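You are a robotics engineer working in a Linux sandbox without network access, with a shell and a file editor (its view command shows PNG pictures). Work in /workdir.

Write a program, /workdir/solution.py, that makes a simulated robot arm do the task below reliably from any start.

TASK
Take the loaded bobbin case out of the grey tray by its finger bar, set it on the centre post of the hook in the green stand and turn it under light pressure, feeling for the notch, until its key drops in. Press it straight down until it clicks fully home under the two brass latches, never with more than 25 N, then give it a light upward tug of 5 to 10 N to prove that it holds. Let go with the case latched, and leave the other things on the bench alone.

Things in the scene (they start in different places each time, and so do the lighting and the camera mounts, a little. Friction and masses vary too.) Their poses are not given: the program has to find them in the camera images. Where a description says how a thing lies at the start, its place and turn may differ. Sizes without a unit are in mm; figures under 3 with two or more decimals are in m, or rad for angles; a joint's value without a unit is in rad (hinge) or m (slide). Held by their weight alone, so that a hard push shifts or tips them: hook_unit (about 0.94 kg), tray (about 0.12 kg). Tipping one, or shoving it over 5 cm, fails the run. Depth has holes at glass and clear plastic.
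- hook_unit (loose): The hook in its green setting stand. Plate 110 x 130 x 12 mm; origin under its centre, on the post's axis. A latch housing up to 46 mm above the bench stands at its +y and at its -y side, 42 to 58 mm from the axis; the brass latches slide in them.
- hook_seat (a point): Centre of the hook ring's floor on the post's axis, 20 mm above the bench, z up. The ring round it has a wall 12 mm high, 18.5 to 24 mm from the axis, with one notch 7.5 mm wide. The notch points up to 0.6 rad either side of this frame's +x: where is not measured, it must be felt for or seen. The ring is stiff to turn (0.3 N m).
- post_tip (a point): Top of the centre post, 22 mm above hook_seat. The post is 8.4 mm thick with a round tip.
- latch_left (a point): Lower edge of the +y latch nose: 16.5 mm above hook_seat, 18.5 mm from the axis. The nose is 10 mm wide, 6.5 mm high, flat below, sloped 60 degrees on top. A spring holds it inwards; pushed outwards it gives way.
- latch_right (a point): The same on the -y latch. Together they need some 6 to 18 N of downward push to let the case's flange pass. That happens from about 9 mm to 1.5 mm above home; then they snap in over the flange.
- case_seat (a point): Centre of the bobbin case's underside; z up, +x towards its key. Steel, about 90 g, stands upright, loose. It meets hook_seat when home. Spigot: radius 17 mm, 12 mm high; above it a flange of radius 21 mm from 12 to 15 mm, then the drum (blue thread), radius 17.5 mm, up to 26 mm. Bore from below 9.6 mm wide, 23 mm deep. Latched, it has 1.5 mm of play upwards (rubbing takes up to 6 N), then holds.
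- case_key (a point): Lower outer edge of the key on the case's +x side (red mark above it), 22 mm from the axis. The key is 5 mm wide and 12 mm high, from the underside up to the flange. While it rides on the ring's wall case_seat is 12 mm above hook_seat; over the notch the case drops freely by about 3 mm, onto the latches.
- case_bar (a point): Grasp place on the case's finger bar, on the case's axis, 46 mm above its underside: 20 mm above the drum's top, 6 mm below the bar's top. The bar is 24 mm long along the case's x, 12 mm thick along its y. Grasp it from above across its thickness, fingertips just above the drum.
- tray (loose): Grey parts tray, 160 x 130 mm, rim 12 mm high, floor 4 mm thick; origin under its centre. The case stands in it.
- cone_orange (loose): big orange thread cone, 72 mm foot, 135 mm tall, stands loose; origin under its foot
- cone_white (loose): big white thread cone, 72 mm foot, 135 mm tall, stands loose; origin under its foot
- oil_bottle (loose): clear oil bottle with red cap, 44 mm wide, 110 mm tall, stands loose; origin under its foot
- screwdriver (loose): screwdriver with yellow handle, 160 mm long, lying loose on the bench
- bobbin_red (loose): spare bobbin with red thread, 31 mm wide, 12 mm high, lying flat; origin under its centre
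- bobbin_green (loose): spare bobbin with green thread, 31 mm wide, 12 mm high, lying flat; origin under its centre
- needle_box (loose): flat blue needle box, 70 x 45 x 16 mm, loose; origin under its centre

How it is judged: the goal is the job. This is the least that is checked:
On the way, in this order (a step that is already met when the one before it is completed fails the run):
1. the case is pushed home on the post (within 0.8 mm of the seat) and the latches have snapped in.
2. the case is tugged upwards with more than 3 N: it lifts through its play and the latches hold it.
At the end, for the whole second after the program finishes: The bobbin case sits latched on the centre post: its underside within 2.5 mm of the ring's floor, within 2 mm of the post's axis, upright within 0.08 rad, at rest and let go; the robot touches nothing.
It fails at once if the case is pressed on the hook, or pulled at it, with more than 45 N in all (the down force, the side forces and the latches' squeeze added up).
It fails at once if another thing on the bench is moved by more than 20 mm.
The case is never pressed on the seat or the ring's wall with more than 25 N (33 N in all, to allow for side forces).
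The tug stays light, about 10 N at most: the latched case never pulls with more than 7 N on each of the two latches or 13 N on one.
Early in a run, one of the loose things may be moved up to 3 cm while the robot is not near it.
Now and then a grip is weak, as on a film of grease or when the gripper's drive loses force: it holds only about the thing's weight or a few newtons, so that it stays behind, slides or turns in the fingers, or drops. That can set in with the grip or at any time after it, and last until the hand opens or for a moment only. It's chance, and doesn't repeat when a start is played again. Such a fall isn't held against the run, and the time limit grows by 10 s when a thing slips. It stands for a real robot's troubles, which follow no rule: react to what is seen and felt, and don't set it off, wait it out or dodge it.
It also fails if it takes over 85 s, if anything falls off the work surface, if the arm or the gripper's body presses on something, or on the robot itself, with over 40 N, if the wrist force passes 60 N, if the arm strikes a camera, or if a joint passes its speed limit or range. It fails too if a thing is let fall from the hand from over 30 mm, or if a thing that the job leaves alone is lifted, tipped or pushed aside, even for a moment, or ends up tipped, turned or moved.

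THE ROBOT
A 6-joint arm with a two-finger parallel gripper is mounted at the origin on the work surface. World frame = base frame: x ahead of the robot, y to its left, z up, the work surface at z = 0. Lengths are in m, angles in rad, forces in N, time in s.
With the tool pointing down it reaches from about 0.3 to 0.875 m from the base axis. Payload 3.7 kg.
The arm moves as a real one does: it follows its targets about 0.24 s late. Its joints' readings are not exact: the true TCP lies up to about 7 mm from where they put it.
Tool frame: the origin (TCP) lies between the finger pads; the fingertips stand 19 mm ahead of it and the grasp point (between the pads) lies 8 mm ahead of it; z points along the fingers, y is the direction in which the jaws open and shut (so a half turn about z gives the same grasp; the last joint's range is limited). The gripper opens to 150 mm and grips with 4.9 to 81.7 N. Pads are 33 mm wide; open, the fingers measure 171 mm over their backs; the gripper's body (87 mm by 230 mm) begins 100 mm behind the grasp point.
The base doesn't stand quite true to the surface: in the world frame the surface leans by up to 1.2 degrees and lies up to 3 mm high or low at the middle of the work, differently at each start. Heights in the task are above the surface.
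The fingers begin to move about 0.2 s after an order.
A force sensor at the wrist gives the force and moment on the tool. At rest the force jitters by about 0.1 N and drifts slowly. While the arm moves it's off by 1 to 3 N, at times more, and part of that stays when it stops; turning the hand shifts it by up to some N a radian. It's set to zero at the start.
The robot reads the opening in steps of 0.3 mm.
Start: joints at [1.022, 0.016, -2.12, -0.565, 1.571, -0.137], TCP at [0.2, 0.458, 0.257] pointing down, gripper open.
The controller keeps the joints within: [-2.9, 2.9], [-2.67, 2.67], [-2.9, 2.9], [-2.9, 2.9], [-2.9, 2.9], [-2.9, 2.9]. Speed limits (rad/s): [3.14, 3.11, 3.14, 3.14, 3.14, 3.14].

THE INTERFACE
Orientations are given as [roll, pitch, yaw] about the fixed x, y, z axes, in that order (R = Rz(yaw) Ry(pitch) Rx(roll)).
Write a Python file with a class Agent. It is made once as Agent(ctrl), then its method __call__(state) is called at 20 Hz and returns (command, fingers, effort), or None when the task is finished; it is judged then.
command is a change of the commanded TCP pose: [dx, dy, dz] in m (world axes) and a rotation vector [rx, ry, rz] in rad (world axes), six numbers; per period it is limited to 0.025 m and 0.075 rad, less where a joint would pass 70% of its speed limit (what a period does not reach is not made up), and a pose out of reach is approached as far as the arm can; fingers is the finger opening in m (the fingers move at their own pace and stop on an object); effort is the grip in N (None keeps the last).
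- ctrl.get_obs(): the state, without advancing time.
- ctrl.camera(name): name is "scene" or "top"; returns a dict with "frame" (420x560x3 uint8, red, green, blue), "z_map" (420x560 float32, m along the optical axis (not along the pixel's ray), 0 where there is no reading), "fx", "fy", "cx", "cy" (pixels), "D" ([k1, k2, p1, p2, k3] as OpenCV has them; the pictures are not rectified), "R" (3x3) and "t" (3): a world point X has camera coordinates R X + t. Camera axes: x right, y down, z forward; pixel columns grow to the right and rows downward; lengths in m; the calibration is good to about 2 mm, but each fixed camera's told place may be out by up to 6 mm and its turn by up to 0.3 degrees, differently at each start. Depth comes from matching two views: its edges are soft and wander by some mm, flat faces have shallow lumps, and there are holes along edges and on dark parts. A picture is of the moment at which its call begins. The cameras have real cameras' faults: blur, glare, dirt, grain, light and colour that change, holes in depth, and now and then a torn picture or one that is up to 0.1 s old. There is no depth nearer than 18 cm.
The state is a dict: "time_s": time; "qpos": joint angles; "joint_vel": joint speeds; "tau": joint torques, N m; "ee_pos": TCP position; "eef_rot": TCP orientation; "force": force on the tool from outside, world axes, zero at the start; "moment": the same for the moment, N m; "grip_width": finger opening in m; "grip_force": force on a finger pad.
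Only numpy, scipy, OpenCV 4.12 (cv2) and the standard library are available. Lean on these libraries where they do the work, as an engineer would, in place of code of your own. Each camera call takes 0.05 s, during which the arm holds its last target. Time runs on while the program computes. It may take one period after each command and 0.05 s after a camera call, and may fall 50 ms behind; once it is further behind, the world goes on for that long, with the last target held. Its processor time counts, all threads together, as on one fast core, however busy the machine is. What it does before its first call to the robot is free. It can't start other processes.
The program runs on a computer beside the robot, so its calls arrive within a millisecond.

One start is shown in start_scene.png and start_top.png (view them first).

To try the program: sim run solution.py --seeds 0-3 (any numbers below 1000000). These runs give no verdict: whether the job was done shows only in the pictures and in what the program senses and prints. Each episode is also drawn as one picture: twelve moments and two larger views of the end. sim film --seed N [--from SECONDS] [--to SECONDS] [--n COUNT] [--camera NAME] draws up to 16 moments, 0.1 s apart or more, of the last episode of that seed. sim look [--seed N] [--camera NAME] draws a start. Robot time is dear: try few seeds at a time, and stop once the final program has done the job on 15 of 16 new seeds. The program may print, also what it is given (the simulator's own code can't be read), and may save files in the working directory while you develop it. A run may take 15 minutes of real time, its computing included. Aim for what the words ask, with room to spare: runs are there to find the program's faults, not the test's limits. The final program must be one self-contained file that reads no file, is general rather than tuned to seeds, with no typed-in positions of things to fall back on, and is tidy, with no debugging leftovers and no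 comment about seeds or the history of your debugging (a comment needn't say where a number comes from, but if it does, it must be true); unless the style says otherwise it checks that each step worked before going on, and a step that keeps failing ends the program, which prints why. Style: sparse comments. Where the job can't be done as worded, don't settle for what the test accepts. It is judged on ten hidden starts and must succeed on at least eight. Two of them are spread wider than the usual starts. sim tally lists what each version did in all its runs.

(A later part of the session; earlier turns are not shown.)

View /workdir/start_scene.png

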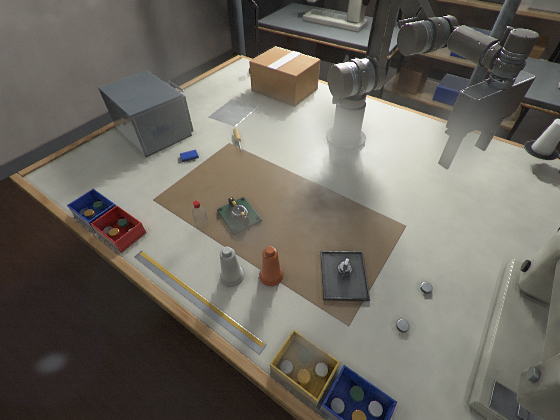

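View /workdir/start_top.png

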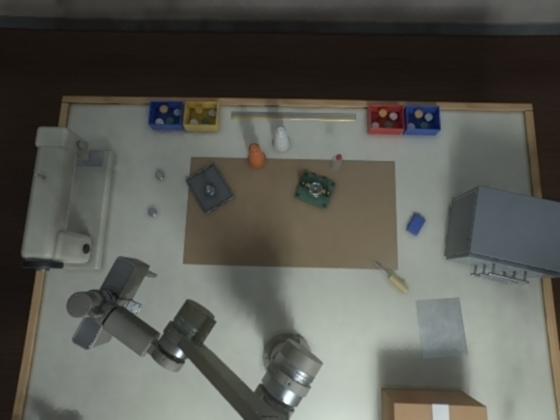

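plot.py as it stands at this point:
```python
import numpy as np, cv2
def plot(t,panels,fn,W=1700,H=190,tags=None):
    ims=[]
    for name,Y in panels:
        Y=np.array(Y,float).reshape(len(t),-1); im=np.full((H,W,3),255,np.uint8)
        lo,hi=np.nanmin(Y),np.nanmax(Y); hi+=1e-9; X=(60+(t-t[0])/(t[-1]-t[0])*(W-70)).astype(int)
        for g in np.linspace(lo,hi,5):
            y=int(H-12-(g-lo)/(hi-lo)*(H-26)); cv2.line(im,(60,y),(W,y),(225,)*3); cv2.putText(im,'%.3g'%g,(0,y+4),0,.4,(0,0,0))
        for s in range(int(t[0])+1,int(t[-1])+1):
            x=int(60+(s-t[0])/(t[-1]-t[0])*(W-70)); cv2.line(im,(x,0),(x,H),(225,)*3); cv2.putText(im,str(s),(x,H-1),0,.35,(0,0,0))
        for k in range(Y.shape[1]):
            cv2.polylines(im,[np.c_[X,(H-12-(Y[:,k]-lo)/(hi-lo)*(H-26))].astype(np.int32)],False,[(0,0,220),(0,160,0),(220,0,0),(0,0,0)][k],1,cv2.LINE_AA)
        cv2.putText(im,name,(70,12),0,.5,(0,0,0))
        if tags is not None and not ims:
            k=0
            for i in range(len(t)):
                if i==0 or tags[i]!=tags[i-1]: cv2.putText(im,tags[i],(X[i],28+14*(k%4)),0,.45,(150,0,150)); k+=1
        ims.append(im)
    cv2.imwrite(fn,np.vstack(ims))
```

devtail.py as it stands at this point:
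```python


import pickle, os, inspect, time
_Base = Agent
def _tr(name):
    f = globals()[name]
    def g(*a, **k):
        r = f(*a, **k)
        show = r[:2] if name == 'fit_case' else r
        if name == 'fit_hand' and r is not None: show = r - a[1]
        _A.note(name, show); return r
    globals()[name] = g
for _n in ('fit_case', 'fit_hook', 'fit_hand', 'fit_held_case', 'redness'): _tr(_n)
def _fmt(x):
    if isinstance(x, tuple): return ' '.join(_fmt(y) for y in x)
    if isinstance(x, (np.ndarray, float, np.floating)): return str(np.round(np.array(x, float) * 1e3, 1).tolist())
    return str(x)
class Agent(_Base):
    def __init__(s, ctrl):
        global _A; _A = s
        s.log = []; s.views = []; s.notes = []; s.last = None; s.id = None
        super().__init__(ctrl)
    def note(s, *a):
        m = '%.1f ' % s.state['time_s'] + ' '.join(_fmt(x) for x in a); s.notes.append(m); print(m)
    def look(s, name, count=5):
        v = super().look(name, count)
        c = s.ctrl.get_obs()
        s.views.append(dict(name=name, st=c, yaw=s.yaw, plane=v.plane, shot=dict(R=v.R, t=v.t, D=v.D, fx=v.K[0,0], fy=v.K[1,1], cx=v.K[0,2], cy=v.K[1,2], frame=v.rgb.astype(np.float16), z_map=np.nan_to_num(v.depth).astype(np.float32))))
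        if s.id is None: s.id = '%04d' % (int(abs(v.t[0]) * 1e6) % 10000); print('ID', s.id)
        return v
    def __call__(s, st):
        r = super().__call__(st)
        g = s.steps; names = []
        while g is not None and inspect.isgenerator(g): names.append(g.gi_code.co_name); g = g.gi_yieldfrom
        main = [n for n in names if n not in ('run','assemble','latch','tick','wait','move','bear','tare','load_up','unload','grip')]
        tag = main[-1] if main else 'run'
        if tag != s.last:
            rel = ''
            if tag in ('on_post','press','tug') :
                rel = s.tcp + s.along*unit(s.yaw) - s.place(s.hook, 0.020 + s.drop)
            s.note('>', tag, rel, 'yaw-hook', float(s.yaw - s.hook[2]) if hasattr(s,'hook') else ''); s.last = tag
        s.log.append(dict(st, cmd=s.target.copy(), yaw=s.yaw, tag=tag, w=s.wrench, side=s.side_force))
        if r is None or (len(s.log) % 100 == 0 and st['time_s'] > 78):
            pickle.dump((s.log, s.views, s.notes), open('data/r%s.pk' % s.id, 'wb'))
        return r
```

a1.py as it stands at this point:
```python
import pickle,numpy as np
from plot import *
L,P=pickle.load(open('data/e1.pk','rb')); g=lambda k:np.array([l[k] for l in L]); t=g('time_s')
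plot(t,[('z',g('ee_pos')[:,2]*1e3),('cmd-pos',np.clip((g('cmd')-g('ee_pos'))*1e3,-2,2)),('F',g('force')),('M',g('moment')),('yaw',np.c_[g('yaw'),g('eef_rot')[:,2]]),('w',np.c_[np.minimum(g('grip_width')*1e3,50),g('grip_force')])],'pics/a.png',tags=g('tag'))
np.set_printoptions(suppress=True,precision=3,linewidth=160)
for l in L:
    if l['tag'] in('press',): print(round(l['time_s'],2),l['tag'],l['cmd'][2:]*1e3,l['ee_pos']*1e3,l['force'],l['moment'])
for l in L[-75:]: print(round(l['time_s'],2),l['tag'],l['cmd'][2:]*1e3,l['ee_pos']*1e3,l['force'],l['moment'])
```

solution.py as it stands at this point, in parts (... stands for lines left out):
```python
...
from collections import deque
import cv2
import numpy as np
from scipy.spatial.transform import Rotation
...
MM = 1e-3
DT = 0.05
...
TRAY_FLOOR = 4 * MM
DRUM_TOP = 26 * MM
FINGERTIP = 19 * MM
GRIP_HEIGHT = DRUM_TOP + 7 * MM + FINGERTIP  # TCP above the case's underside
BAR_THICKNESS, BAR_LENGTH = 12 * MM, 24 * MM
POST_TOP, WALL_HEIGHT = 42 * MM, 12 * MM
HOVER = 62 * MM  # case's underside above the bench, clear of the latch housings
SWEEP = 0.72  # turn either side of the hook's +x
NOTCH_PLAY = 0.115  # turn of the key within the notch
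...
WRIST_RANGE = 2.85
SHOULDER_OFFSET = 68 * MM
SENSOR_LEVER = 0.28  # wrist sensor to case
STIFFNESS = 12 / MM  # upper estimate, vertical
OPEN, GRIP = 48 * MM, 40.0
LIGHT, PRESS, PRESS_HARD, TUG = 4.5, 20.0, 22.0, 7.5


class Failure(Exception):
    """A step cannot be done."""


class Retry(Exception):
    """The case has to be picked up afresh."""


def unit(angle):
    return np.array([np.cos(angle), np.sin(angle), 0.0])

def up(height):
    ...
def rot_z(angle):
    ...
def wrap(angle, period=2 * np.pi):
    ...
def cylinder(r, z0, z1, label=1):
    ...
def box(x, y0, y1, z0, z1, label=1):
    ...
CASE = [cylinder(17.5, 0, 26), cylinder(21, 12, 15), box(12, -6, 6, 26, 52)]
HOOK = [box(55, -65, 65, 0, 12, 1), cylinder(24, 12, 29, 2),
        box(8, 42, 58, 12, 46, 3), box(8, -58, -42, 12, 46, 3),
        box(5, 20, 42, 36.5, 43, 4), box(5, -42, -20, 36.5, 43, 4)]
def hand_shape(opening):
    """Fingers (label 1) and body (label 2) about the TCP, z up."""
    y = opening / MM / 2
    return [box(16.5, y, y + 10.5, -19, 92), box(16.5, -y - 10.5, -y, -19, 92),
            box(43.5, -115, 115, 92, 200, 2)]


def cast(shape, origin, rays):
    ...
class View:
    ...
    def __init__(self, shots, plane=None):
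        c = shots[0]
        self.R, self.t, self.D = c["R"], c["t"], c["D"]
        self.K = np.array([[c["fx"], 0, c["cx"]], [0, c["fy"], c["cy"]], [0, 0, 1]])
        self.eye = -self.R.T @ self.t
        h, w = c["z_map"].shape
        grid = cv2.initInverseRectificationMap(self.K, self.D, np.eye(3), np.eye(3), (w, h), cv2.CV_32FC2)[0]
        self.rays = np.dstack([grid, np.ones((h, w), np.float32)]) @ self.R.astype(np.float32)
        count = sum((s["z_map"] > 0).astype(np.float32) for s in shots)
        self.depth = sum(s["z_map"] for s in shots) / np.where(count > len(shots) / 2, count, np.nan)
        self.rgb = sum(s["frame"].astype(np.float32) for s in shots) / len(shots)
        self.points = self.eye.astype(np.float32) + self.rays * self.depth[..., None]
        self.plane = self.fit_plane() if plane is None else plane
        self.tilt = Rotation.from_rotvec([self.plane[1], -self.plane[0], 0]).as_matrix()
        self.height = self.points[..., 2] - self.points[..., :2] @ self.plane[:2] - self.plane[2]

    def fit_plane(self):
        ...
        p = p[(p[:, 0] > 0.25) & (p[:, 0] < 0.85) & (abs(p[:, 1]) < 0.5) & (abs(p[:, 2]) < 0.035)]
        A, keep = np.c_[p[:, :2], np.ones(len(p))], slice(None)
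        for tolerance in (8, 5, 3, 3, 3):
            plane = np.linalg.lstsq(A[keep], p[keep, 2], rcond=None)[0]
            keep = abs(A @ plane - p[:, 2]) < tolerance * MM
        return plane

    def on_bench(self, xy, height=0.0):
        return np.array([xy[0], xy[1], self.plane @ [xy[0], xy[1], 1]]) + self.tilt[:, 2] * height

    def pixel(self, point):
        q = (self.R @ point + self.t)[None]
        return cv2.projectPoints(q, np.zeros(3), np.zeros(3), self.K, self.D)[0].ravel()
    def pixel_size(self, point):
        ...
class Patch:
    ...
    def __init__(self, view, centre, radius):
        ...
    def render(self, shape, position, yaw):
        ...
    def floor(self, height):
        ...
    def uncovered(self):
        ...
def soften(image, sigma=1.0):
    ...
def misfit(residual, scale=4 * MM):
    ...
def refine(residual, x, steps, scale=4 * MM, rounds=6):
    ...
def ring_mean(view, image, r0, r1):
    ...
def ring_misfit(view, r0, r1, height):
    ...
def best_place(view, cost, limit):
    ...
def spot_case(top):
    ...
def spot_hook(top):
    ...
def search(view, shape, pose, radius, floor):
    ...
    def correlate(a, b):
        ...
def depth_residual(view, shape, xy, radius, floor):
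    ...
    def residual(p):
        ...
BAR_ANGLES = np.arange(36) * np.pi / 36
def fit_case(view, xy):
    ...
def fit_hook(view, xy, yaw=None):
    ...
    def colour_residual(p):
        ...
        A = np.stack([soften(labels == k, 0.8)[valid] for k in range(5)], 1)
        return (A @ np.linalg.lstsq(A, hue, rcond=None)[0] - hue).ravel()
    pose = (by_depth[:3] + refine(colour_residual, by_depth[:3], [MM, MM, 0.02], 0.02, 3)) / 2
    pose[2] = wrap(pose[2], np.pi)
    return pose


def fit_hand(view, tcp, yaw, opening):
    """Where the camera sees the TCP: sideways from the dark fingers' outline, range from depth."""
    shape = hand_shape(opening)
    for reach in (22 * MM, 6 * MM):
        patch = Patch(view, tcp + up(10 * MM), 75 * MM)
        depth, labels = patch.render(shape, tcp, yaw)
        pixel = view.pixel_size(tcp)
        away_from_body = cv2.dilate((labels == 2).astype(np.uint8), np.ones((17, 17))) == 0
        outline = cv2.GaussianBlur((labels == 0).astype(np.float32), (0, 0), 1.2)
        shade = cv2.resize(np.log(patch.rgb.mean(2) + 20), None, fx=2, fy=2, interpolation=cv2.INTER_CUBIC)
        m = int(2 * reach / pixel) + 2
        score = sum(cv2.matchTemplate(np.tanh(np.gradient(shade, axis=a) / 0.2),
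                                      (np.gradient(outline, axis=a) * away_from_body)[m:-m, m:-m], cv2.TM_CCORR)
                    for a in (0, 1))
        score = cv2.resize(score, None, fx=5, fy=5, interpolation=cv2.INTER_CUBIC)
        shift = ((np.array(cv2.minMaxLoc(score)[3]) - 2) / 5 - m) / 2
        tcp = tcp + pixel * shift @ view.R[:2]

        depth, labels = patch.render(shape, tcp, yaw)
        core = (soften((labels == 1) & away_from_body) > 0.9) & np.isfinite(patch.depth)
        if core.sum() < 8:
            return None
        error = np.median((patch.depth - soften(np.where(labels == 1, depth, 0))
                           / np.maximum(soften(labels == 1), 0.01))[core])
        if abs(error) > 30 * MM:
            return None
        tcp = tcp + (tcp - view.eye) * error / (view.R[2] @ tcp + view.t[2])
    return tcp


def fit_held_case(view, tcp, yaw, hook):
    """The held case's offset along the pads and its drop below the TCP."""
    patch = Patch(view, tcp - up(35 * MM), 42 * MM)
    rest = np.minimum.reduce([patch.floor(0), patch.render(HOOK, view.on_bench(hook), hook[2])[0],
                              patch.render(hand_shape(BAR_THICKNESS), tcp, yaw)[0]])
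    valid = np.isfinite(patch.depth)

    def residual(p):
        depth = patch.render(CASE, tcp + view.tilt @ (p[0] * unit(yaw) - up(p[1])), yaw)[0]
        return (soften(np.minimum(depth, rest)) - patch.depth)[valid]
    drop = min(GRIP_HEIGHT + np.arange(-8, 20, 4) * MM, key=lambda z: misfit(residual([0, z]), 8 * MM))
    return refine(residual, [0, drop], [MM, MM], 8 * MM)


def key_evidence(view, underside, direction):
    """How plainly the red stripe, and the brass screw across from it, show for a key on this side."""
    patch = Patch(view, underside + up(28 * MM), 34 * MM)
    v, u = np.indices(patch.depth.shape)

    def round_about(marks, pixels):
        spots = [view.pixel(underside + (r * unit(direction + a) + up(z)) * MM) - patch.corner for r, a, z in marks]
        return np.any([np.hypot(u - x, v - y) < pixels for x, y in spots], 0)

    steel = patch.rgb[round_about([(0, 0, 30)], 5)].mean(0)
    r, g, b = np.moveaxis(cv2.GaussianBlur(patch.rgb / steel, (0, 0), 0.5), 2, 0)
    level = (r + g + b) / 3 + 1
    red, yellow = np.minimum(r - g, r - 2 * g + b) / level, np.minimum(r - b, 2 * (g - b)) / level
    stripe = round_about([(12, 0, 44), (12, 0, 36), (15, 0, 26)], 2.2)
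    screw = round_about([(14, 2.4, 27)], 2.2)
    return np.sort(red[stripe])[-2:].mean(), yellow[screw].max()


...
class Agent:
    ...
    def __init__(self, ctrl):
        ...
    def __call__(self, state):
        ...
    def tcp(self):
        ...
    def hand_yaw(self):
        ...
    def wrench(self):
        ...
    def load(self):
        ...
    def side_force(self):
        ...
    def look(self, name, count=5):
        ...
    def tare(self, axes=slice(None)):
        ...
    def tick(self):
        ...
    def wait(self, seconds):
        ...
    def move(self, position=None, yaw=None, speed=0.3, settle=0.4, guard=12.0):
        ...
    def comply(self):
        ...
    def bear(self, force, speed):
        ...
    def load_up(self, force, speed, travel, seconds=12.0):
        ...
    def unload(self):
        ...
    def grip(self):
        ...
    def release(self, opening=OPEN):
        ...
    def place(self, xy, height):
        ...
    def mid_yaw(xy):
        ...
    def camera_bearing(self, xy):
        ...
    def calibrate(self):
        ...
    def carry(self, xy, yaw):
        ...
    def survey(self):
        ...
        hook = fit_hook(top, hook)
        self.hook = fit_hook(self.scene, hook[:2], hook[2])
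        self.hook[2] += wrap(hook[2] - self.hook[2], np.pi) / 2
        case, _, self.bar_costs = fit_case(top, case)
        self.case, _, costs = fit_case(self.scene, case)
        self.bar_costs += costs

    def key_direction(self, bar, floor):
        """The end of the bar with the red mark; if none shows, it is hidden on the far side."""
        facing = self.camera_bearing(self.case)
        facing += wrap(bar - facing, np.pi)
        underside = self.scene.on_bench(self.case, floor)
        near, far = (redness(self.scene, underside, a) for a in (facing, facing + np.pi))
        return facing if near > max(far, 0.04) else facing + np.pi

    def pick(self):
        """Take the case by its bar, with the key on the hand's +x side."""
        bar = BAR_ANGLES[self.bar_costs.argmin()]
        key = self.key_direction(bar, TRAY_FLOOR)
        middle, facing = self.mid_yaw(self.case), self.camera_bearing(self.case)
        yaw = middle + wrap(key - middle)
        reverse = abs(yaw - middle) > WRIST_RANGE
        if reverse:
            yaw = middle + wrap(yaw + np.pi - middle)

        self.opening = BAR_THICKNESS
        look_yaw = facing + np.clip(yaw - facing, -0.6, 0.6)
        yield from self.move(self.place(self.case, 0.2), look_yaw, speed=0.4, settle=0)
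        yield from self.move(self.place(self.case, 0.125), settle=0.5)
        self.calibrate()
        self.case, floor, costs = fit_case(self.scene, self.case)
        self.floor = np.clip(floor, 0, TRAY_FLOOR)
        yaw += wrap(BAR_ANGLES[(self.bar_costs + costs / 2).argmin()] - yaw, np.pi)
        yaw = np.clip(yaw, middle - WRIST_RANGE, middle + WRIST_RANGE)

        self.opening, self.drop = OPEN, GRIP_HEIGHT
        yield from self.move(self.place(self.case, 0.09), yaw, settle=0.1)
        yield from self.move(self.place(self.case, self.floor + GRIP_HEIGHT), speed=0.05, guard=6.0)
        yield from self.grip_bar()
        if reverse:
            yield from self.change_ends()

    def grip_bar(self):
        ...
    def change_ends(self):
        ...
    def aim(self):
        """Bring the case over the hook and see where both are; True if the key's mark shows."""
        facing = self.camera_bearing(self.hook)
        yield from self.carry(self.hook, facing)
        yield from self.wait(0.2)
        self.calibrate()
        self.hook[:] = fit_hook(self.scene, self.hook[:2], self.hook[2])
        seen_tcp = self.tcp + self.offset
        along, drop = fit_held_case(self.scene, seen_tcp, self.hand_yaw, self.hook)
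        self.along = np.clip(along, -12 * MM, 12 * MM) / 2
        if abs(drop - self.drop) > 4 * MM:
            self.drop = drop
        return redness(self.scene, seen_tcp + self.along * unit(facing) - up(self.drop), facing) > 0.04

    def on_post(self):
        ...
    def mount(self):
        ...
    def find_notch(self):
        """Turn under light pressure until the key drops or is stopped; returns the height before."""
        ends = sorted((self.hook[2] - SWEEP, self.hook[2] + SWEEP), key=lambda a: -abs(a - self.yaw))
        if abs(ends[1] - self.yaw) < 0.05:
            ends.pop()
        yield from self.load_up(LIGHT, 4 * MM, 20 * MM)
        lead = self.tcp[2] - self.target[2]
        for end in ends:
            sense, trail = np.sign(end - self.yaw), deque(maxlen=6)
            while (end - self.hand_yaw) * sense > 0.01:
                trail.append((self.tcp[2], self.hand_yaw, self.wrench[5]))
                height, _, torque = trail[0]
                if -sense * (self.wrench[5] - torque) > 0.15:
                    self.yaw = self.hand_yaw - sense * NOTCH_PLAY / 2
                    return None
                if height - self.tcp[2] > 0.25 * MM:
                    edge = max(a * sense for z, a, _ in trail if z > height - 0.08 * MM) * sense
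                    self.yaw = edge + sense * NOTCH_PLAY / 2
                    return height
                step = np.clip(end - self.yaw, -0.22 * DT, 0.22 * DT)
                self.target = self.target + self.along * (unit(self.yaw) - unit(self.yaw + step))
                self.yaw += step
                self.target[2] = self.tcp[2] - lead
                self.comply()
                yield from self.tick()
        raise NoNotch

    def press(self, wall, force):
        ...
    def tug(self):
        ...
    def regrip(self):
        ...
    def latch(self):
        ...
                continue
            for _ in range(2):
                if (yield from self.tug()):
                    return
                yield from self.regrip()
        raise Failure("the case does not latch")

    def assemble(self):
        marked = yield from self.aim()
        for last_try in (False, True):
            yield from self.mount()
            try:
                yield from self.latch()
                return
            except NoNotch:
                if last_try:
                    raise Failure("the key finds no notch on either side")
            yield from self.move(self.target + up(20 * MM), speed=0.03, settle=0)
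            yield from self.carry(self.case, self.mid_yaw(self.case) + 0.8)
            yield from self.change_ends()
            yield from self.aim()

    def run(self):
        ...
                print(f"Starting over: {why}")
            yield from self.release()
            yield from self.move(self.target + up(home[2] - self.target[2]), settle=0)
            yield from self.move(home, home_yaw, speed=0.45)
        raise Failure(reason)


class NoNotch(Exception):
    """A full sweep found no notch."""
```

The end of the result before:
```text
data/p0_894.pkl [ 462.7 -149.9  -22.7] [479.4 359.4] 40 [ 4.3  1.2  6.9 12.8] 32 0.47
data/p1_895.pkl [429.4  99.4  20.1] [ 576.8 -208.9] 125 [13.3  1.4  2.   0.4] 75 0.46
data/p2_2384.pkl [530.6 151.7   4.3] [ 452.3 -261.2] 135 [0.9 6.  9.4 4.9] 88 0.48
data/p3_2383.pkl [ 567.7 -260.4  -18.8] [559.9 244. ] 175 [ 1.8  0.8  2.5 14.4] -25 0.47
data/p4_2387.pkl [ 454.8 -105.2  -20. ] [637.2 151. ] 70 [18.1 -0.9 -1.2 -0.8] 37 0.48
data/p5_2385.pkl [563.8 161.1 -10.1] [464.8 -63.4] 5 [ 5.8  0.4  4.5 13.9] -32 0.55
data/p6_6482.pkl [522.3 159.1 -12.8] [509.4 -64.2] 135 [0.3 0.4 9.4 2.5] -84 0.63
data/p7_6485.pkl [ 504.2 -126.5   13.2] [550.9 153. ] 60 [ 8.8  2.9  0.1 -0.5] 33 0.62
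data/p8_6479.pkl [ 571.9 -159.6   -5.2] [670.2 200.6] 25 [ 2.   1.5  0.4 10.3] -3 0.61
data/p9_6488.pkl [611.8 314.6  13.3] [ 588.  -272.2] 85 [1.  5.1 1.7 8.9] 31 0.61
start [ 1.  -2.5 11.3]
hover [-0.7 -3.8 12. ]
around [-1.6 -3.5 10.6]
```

```bash
cd /workdir; python3 - <<'E'
s=open('solution.py').read()
def rep(a,b):
    global s
    assert s.count(a)==1,a
    s=s.replace(a,b)
rep('''def key_evidence(view, underside, direction):
    """How plainly the red stripe, and the brass screw across from it, show for a key on this side."""''','''def key_vote(view, underside, direction):
    """Positive if the key is on this side: it has a red stripe, and a brass screw lies across from it."""''')
rep('''    stripe = round_about([(12, 0, 44), (12, 0, 36), (15, 0, 26)], 2.2)
    screw = round_about([(14, 2.4, 27)], 2.2)
    return np.sort(red[stripe])[-2:].mean(), yellow[screw].max()
''','''
    def evidence(a):
        stripe = round_about([(12, a, 44), (12, a, 36), (15, a, 26)], 2.2)
        screw = round_about([(14, a + 2.4, 27)], 2.2)
        return np.sort(red[stripe])[-2:].mean() + 0.7 * yellow[screw].max()
    return evidence(0) - evidence(np.pi)
''')
a=s.index('    def key_direction'); b=s.index('    def pick(')
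s=s[:a]+s[b:]
rep('''        key = self.key_direction(bar, TRAY_FLOOR)
''','''        vote = key_vote(self.scene, self.scene.on_bench(self.case, TRAY_FLOOR), bar)
        key, self.key_votes = bar if vote > 0 else bar + np.pi, abs(vote)
''')
rep('''see where both are; True if the key's mark shows."""''','''see where both are, and which end the key is at."""''')
rep('''        return redness(self.scene, seen_tcp + self.along * unit(facing) - up(self.drop), facing) > 0.04
''','''        self.key_votes += key_vote(self.scene, seen_tcp + self.along * unit(facing) - up(self.drop), facing)
''')
a=s.index('    def assemble'); b=s.index('    def run(')
s=s[:a]+'''    def turn_case_round(self):
        yield from self.carry(self.case, self.mid_yaw(self.case) + 0.8)
        yield from self.change_ends()
        yield from self.aim()

    def assemble(self):
        yield from self.aim()
        if self.key_votes < 0:
            yield from self.turn_case_round()
        yield from self.mount()
        try:
            yield from self.latch()
        except NoNotch:
            yield from self.move(self.target + up(20 * MM), speed=0.03, settle=0)
            yield from self.turn_case_round()
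            yield from self.mount()
            yield from self.latch()

'''+s[b:]
rep('''

class NoNotch(Exception):
    """A full sweep found no notch."""
''','')
rep('''class Retry(''','''class NoNotch(Failure):
    """A full sweep found no notch."""


class Retry(''')
rep("raise NoNotch\n",'raise NoNotch("the key finds no notch")\n')
open('solution.py','w').write(s)
E
sed -i "s/'redness'/'key_vote'/" devtail.py
cat > go.sh <<'E'
cat solution.py devtail.py > dev.py; sim run dev.py --seeds $1
E
cat > a3.py <<'E'
import pickle,sys,numpy as np
from plot import *
L,V,N=pickle.load(open('data/r%s.pk'%sys.argv[1],'rb'))
t0=[l['time_s'] for l in L if l['tag']=='mount']; t0=float(sys.argv[2]) if len(sys.argv)>2 else t0[0]+1
t1=float(sys.argv[3]) if len(sys.argv)>3 else L[-1]['time_s']-1.1
L=[l for l in L if t0<=l['time_s']<=t1]
g=lambda k:np.array([l[k] for l in L]); t=g('time_s')
plot(t,[('z',np.c_[g('ee_pos')[:,2],g('cmd')[:,2]]*1e3),('xy',np.c_[g('ee_pos')[:,:2]-g('ee_pos')[-1,:2],g('cmd')[:,:2]-g('ee_pos')[-1,:2]]*1e3),('F',g('w')[:,:3]),('side',g('side')[:,:2]),('Mz',g('w')[:,5]),('yaw',np.c_[g('yaw'),g('eef_rot')[:,2]]),('w',np.c_[np.minimum(g('grip_width')*1e3,50),g('grip_force')])],'pics/a.png',tags=g('tag'),H=170)
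E
rm data/e1.pk; sh go.sh 0-1
```

```text
seed 0: ran (64.68 s, 1.03 s of it while the program computed)
  peaks (forces smoothed over 0.04 s; joint_speed as a share of its limit): {'wrist_N': 17.78, 'joint_speed': 0.56}
  printed:
    ID 8845
    0.0 fit_hook [471.1, -150.6, -398.8]
    0.0 fit_hook [462.5, -149.5, -397.3]
    0.0 fit_case [489.8, 360.4] 2.7
    0.0 fit_case [479.9, 359.7] 2.3
    0.0 key_vote -100.0
    0.0 > pick  yaw-hook 1554.9
    3.7 fit_hand [-1.9, -3.8, 9.7]
    3.7 fit_case [479.9, 359.5] 2.6
    5.9 > grip_bar  yaw-hook 1096.2
    6.5 > change_ends  yaw-hook 1096.2
    11.6 > release  yaw-hook 1727.3
    12.1 > change_ends  yaw-hook 1725.4
    16.0 > grip_bar  yaw-hook -1414.3
    16.6 > carry  yaw-hook -1414.3
    Starting over: the case slipped out of the fingers
    17.1 > release  yaw-hook -1414.3
    17.7 > run  yaw-hook -1414.3
    22.3 fit_hook [473.4, -167.6, -391.5]
    22.3 fit_hook [465.4, -167.1, -395.5]
    22.3 fit_case [490.5, 357.1] 2.4
    22.3 fit_case [480.4, 357.5] 2.4
    22.3 key_vote -52.1
    22.3 > pick  yaw-hook 1549.0
    26.6 fit_hand [0.4, 0.9, 0.6]
    26.6 fit_case [479.3, 357.1] 2.3
    29.8 > grip_bar  yaw-hook -1526.4
    30.4 > carry  yaw-hook -1526.4
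    34.6 > aim  yaw-hook 1147.6
    35.0 fit_hand None
    35.0 fit_hook [465.3, -167.4, -398.6]
    35.0 fit_held_case [-4.6, 53.9]
    35.0 key_vote 82.4
    35.0 > mount  yaw-hook 1140.5
    44.1 > on_post [1.9, -0.0, 12.4] yaw-hook 720.0
    46.3 > find_notch  yaw-hook 720.0
    53.0 > press [2.7, 2.9, 11.7] yaw-hook -440.4
    59.9 > tug [0.7, 3.9, 0.8] yaw-hook -440.4
    61.9 > release  yaw-hook -440.4
    62.3 > run  yaw-hook -440.4
    Done: the case is latched and held the tug.
seed 1: ran (41.53 s, 1.48 s of it while the program computed)
  peaks (forces smoothed over 0.04 s; joint_speed as a share of its limit): {'wrist_N': 12.4, 'joint_speed': 0.53}
  printed:
    ID 1908
    0.0 fit_hook [425.6, 109.2, 356.0]
    0.0 fit_hook [429.6, 99.4, 354.0]
    0.0 fit_case [573.7, -198.1] 3.1
    0.0 fit_case [576.9, -207.6] 3.5
    0.0 key_vote 112.2
    0.0 > pick  yaw-hook 804.3
    5.3 fit_hand [1.4, -14.5, 1.3]
    5.3 fit_case [576.0, -208.0] 3.5
    8.0 > grip_bar  yaw-hook 2001.2
    8.6 > carry  yaw-hook 2001.2
    11.7 > aim  yaw-hook 88.6
    12.2 fit_hand None
    12.2 fit_hook [452.3, 89.0, 340.8]
    12.2 fit_held_case [0.7, 41.9]
    12.2 key_vote -126.6
    12.2 > carry  yaw-hook 102.8
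    15.1 > change_ends  yaw-hook 1.4
    Starting over: the hand ran into something
    16.7 > release  yaw-hook 1.4
    17.2 > run  yaw-hook 1.4
    21.2 fit_hook [448.5, 98.4, 351.9]
    21.2 fit_hook [452.6, 89.1, 340.7]
    21.2 fit_case [564.6, -192.9] 3.1
    21.2 fit_case [565.3, -203.9] 3.6
    21.2 key_vote 263.3
    21.2 > pick  yaw-hook 812.0
    26.4 fit_hand [5.8, -14.7, -8.3]
    26.4 fit_case [565.5, -203.7] 3.5
    28.4 > grip_bar  yaw-hook 90.0
    29.0 > carry  yaw-hook 90.0
    31.9 > aim  yaw-hook 122.5
    32.4 fit_hand None
    32.4 fit_hook [452.4, 89.0, 346.7]
    32.4 fit_held_case [5.5, 36.3]
    32.4 key_vote -114.6
    32.4 > mount  yaw-hook 130.8
    Starting over: the hand ran into something
    33.6 > release  yaw-hook 720.0
    34.1 > run  yaw-hook 720.0
    Starting over: the hook cannot be found
    37.0 > release  yaw-hook 812.3
    37.8 > run  yaw-hook 812.3
    Starting over: the hook cannot be found
    38.6 > release  yaw-hook 812.3
    39.4 > run  yaw-hook 812.3
    Stopped: the hook cannot be found
seed 0 drawn, picture: /workdir/pics/film_13_0.png
seed 1 drawn, picture: /workdir/pics/film_13_1.png
2 run
```

```bash
cd /workdir; python3 a3.py 8845; cat > a4.py <<'E'
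from solution import *
import pickle,sys
rows=[]
for id in sys.argv[1:]:
  L,V,N=pickle.load(open('data/r%s.pk'%id,'rb'))
  for d in V:
    st=d['st']
    if d['name']!='scene' or st['ee_pos'][2]>.2: continue
    sh=dict(d['shot']); sh['frame']=sh['frame'].astype(np.float32); v=View([sh],d['plane'])
    p=Patch(v,st['ee_pos']-up(.02),.1); z0=v.R[2]@st['ee_pos']+v.t[2]
    cm=cv2.applyColorMap((np.clip((np.nan_to_num(p.depth)-z0+.1)/.25,0,1)*255).astype(np.uint8),cv2.COLORMAP_TURBO); cm[np.isnan(p.depth)]=0
    a=cv2.resize(np.clip((p.rgb[...,::-1]/255)**.7*280,0,255).astype(np.uint8),(420,420),interpolation=cv2.INTER_CUBIC)
    seen=fit_hand(v,st['ee_pos'],d['yaw'],st['grip_width']); print(id,st['time_s'],None if seen is None else (seen-st['ee_pos'])*1e3)
    if seen is not None:
        lab=cv2.resize((p.render(hand_shape(st['grip_width']),seen,d['yaw'])[1]>0).astype(np.float32),(420,420))>.5
        cv2.drawContours(a,cv2.findContours(lab.astype(np.uint8),cv2.RETR_LIST,cv2.CHAIN_APPROX_NONE)[0],-1,(0,255,255),1)
    rows.append(np.hstack([a,cv2.resize(cm,(420,420),interpolation=cv2.INTER_NEAREST)]))
rows=rows[:8]
if len(rows)%2: rows.append(rows[0]*0)
cv2.imwrite('pics/z.png',np.vstack([np.hstack(rows[i:i+2]) for i in range(0,len(rows),2)]))
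E
python3 a4.py 8845 1908
```

View /workdir/pics/a.png

View /workdir/pics/z.png

```text
8845 3.7167 [-1.8814842  -3.78267505  9.72930907]
8845 26.55 [-1.4015087  -2.86303301 10.62998026]
8845 35.05 None
1908 5.3417 [  1.37656614 -14.53284979   1.30353974]
1908 12.1917 None
1908 26.4083 [  7.10417866 -29.18653927  -7.04636266]
1908 32.3583 None
```

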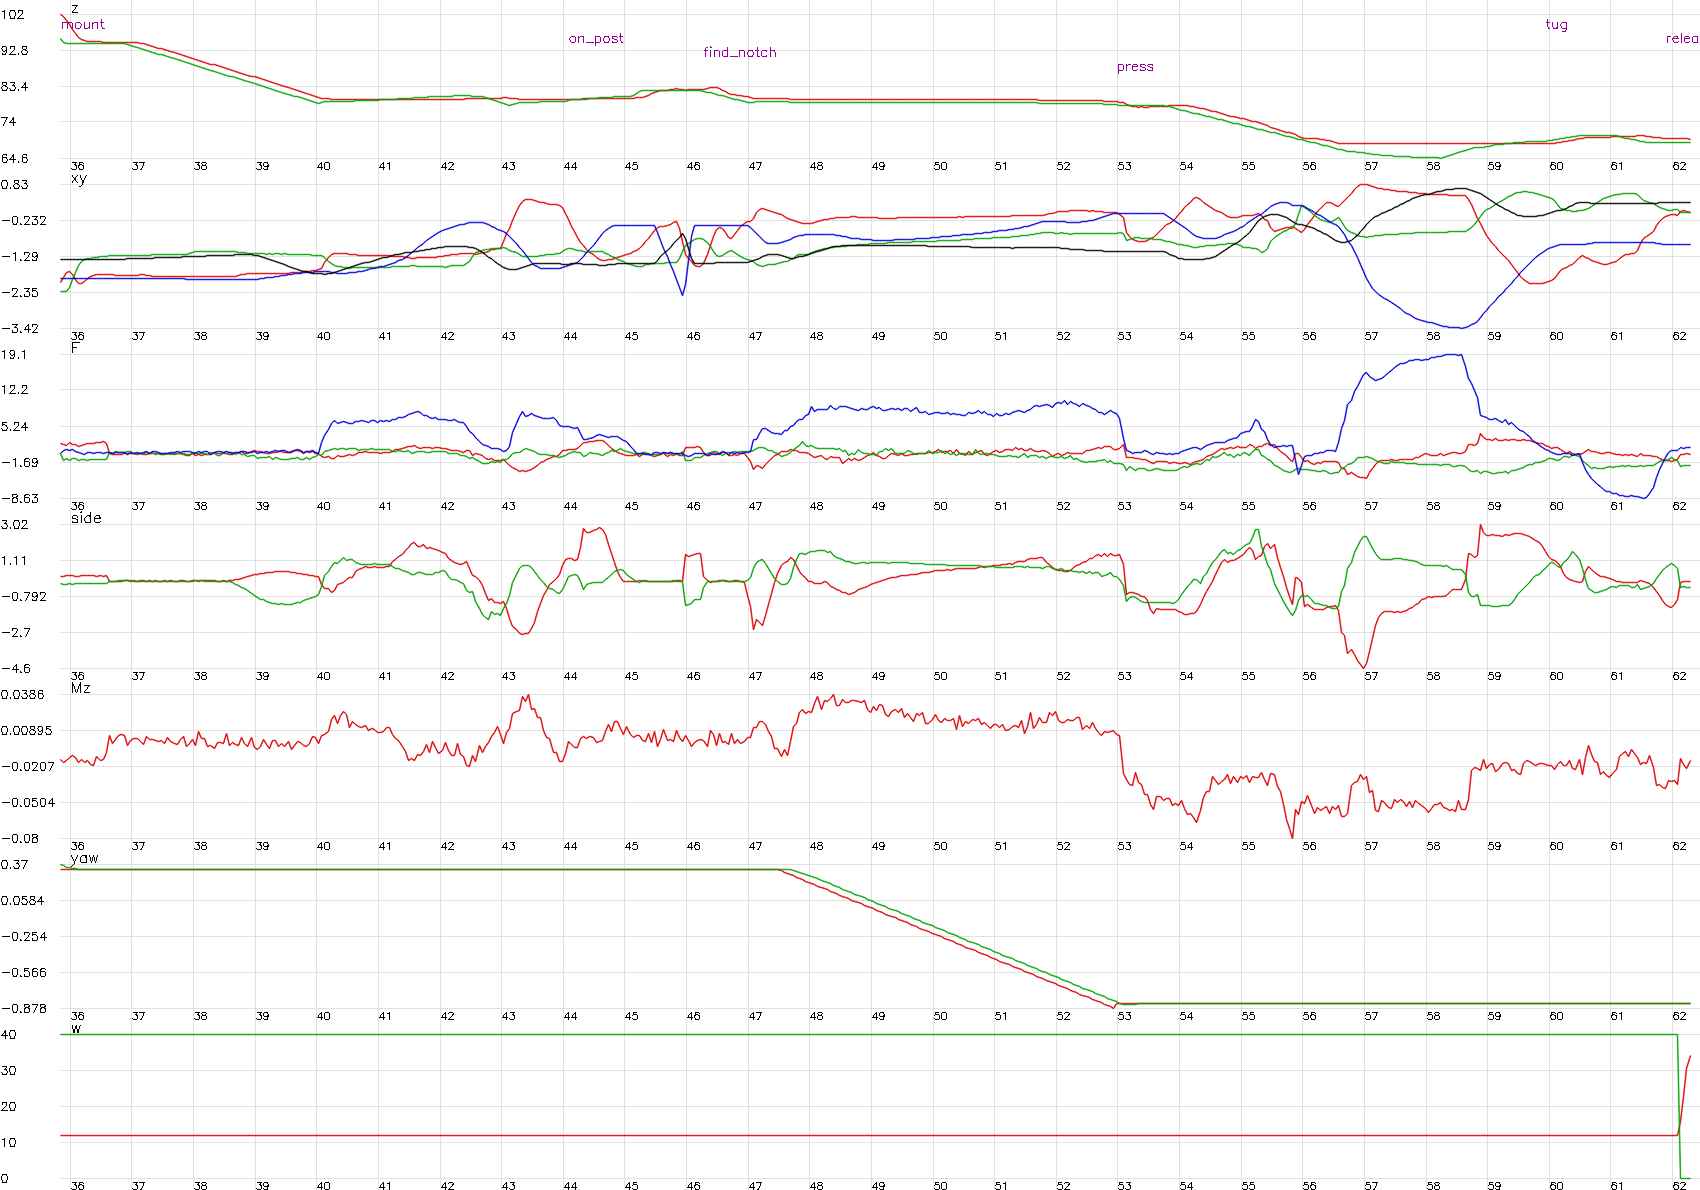

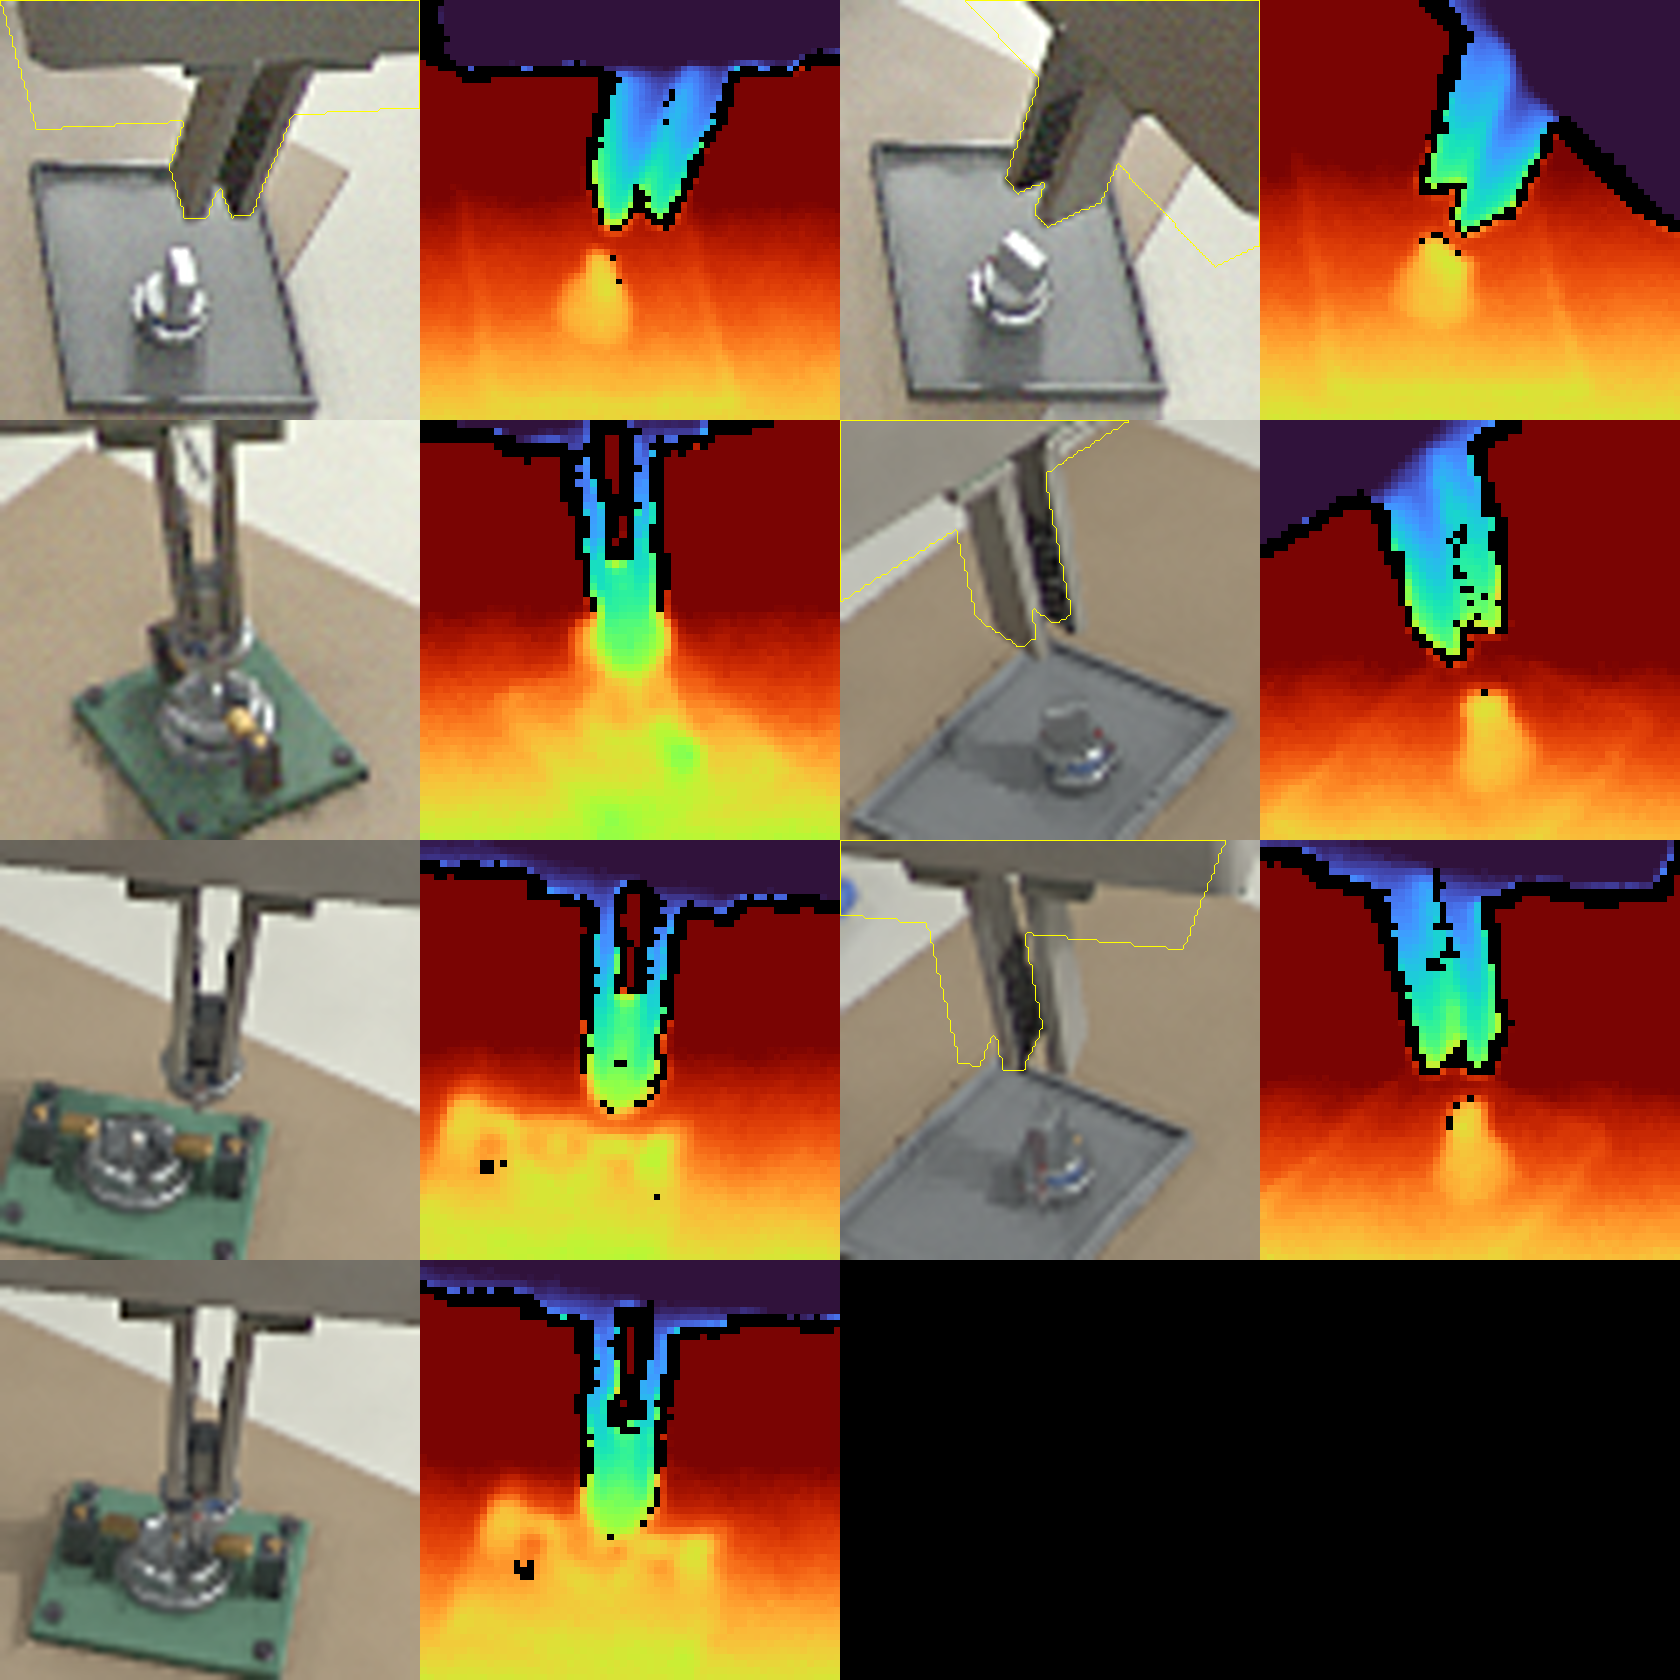

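```bash
cd /workdir; python3 - <<'E'
s=open('solution.py').read()
a=s.index('def fit_hand('); b=s.index('def fit_held_case(')
s=s[:a]+'''def best_shift(score):
    """Peak of a correlation of renderings, in camera pixels from its middle."""
    fine = cv2.resize(score, None, fx=5, fy=5, interpolation=cv2.INTER_CUBIC)
    return (np.array(cv2.minMaxLoc(fine)[3]) - (len(fine) - 1) / 2) / 10


def edge_tensor(image):
    gy, gx = np.gradient(np.atleast_3d(image), axis=(0, 1))
    return np.dstack([(gx * gx).sum(2), (gy * gy).sum(2), 2 ** 0.5 * (gx * gy).sum(2)])


def fit_hand(view, tcp, yaw, opening, drop=None):
    """Where the camera sees the TCP: sideways from the fingers' outline, range from their depth."""
    shape = hand_shape(opening)
    if drop is not None:
        shape += [(is_round, lo - up(drop), hi - up(drop), 3) for is_round, lo, hi, _ in CASE]
    for stage in ("depth", "depth", "colour"):
        patch = Patch(view, tcp + up(15 * MM), 85 * MM)
        labels = patch.render(shape, tcp, yaw)[1]
        clear = cv2.dilate((labels == 2).astype(np.uint8), np.ones((11, 11))) == 0
        if stage == "depth":
            margin = 14
            tall = np.nan_to_num(np.sign(patch.height - view.height_of(tcp) + (drop or 0) + 30 * MM * (drop is None)))
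            seen = cv2.resize(tall.astype(np.float32), None, fx=2, fy=2)
            around = cv2.dilate((labels == 1).astype(np.uint8), np.ones((15, 15)))
            model = np.select([labels == 1, labels == 0], [1, -1]) * around * clear
        else:
            margin = 3
            seen = edge_tensor(cv2.resize(np.log(patch.rgb + 20), None, fx=2, fy=2, interpolation=cv2.INTER_CUBIC))
            seen /= np.sqrt((seen[..., :1] + seen[..., 1:2]) + 0.002)
            model = edge_tensor(cv2.GaussianBlur((labels == 0).astype(np.float32), (0, 0), 1.0))
            model *= (clear & (cv2.dilate((labels == 3).astype(np.uint8), np.ones((5, 5))) == 0))[..., None]
        score = cv2.matchTemplate(seen, model[margin:-margin, margin:-margin].astype(np.float32), cv2.TM_CCORR)
        tcp = tcp + view.pixel_size(tcp) * best_shift(score) @ view.R[:2]

        depth, labels = patch.render(shape, tcp, yaw)
        cover = soften(labels > 0)
        core = (cover > 0.85) & (soften((labels == 1) & clear) > 0.5) & np.isfinite(patch.depth)
        if core.sum() < 15:
            return None
        error = np.median(patch.depth[core] - soften(np.where(labels > 0, depth, 0))[core] / cover[core])
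        tcp = tcp + (tcp - view.eye) * error / (view.R[2] @ tcp + view.t[2])
    return tcp


'''+s[b:]
s=s.replace('''        self.height = self.points[..., 2] - self.points[..., :2] @ self.plane[:2] - self.plane[2]
''','''        self.height = self.height_of(self.points)
''').replace('''    def on_bench(''','''    def height_of(self, point):
        return point[..., 2] - point[..., :2] @ self.plane[:2] - self.plane[2]

    def on_bench(''')
s=s.replace("box(43.5, -115, 115, 92, 200, 2)]","box(17, -y - 30, y + 30, 92, 110, 2), box(35, -115, 115, 110, 200, 2)]")
open('solution.py','w').write(s)
s=open('a4.py').read().replace("st['grip_width']); print","st['grip_width'],.052 if st['grip_force']>5 else None); print")
open('a4.py','w').write(s)
E
python3 a4.py 8845 1908; OMP_NUM_THREADS=1 sed -i '/e1.pk/,$d' t4.py
cat > a5.py <<'E'
import pickle,sys,numpy as np
np.set_printoptions(suppress=True,precision=3,linewidth=160)
for id in sys.argv[1:]:
  L,V,N=pickle.load(open('data/r%s.pk'%id,'rb'))
  L=[l for l in L if l['tag'] in('mount','on_post','find_notch','press','tug')][40:]
  g=lambda k:np.array([l[k] for l in L]); p=g('ee_pos'); c=g('cmd'); r=p[-1,:2]/np.linalg.norm(p[-1,:2]); B=np.array([[r[0],r[1],0],[-r[1],r[0],0],[0,0,1]])
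  cd=np.array([c[max(i-7,0):i+1].mean(0) for i in range(len(c))])
  D=(p-cd)@B.T*1e3; F=g('side')@B.T; F[:,2]=g('w')[:,2]
  A=np.c_[F,np.ones(len(F))]; X=np.linalg.lstsq(A,D,rcond=None)[0]; print(id,np.linalg.norm(p[-1,:2]),'\n',X.T,(A@X-D).std(0))
E
python3 a5.py 8845
```

View /workdir/pics/z.png

```text
8845 3.7167 [-1.96924167 -3.53807361  9.8263099 ]
8845 26.55 [-1.45824537 -3.23409009 10.75568684]
8845 35.05 [-7.77382712 -5.40326474  2.2505436 ]
1908 5.3417 [  0.67085348 -15.08389869 -13.50182498]
1908 12.1917 [-2.44134771 -5.80380732 -0.52107358]
1908 26.4083 [-2.76475338 -8.85921589 -6.26975385]
1908 32.3583 [-0.87867416 -5.06475684 -7.4570925 ]
8845 0.4989134265245885 
 [[-0.055 -0.2    0.157 -0.235]
 [-0.04  -0.021  0.015  0.141]
 [-0.181 -0.105  0.102  0.258]] [0.672 0.314 0.594]
```

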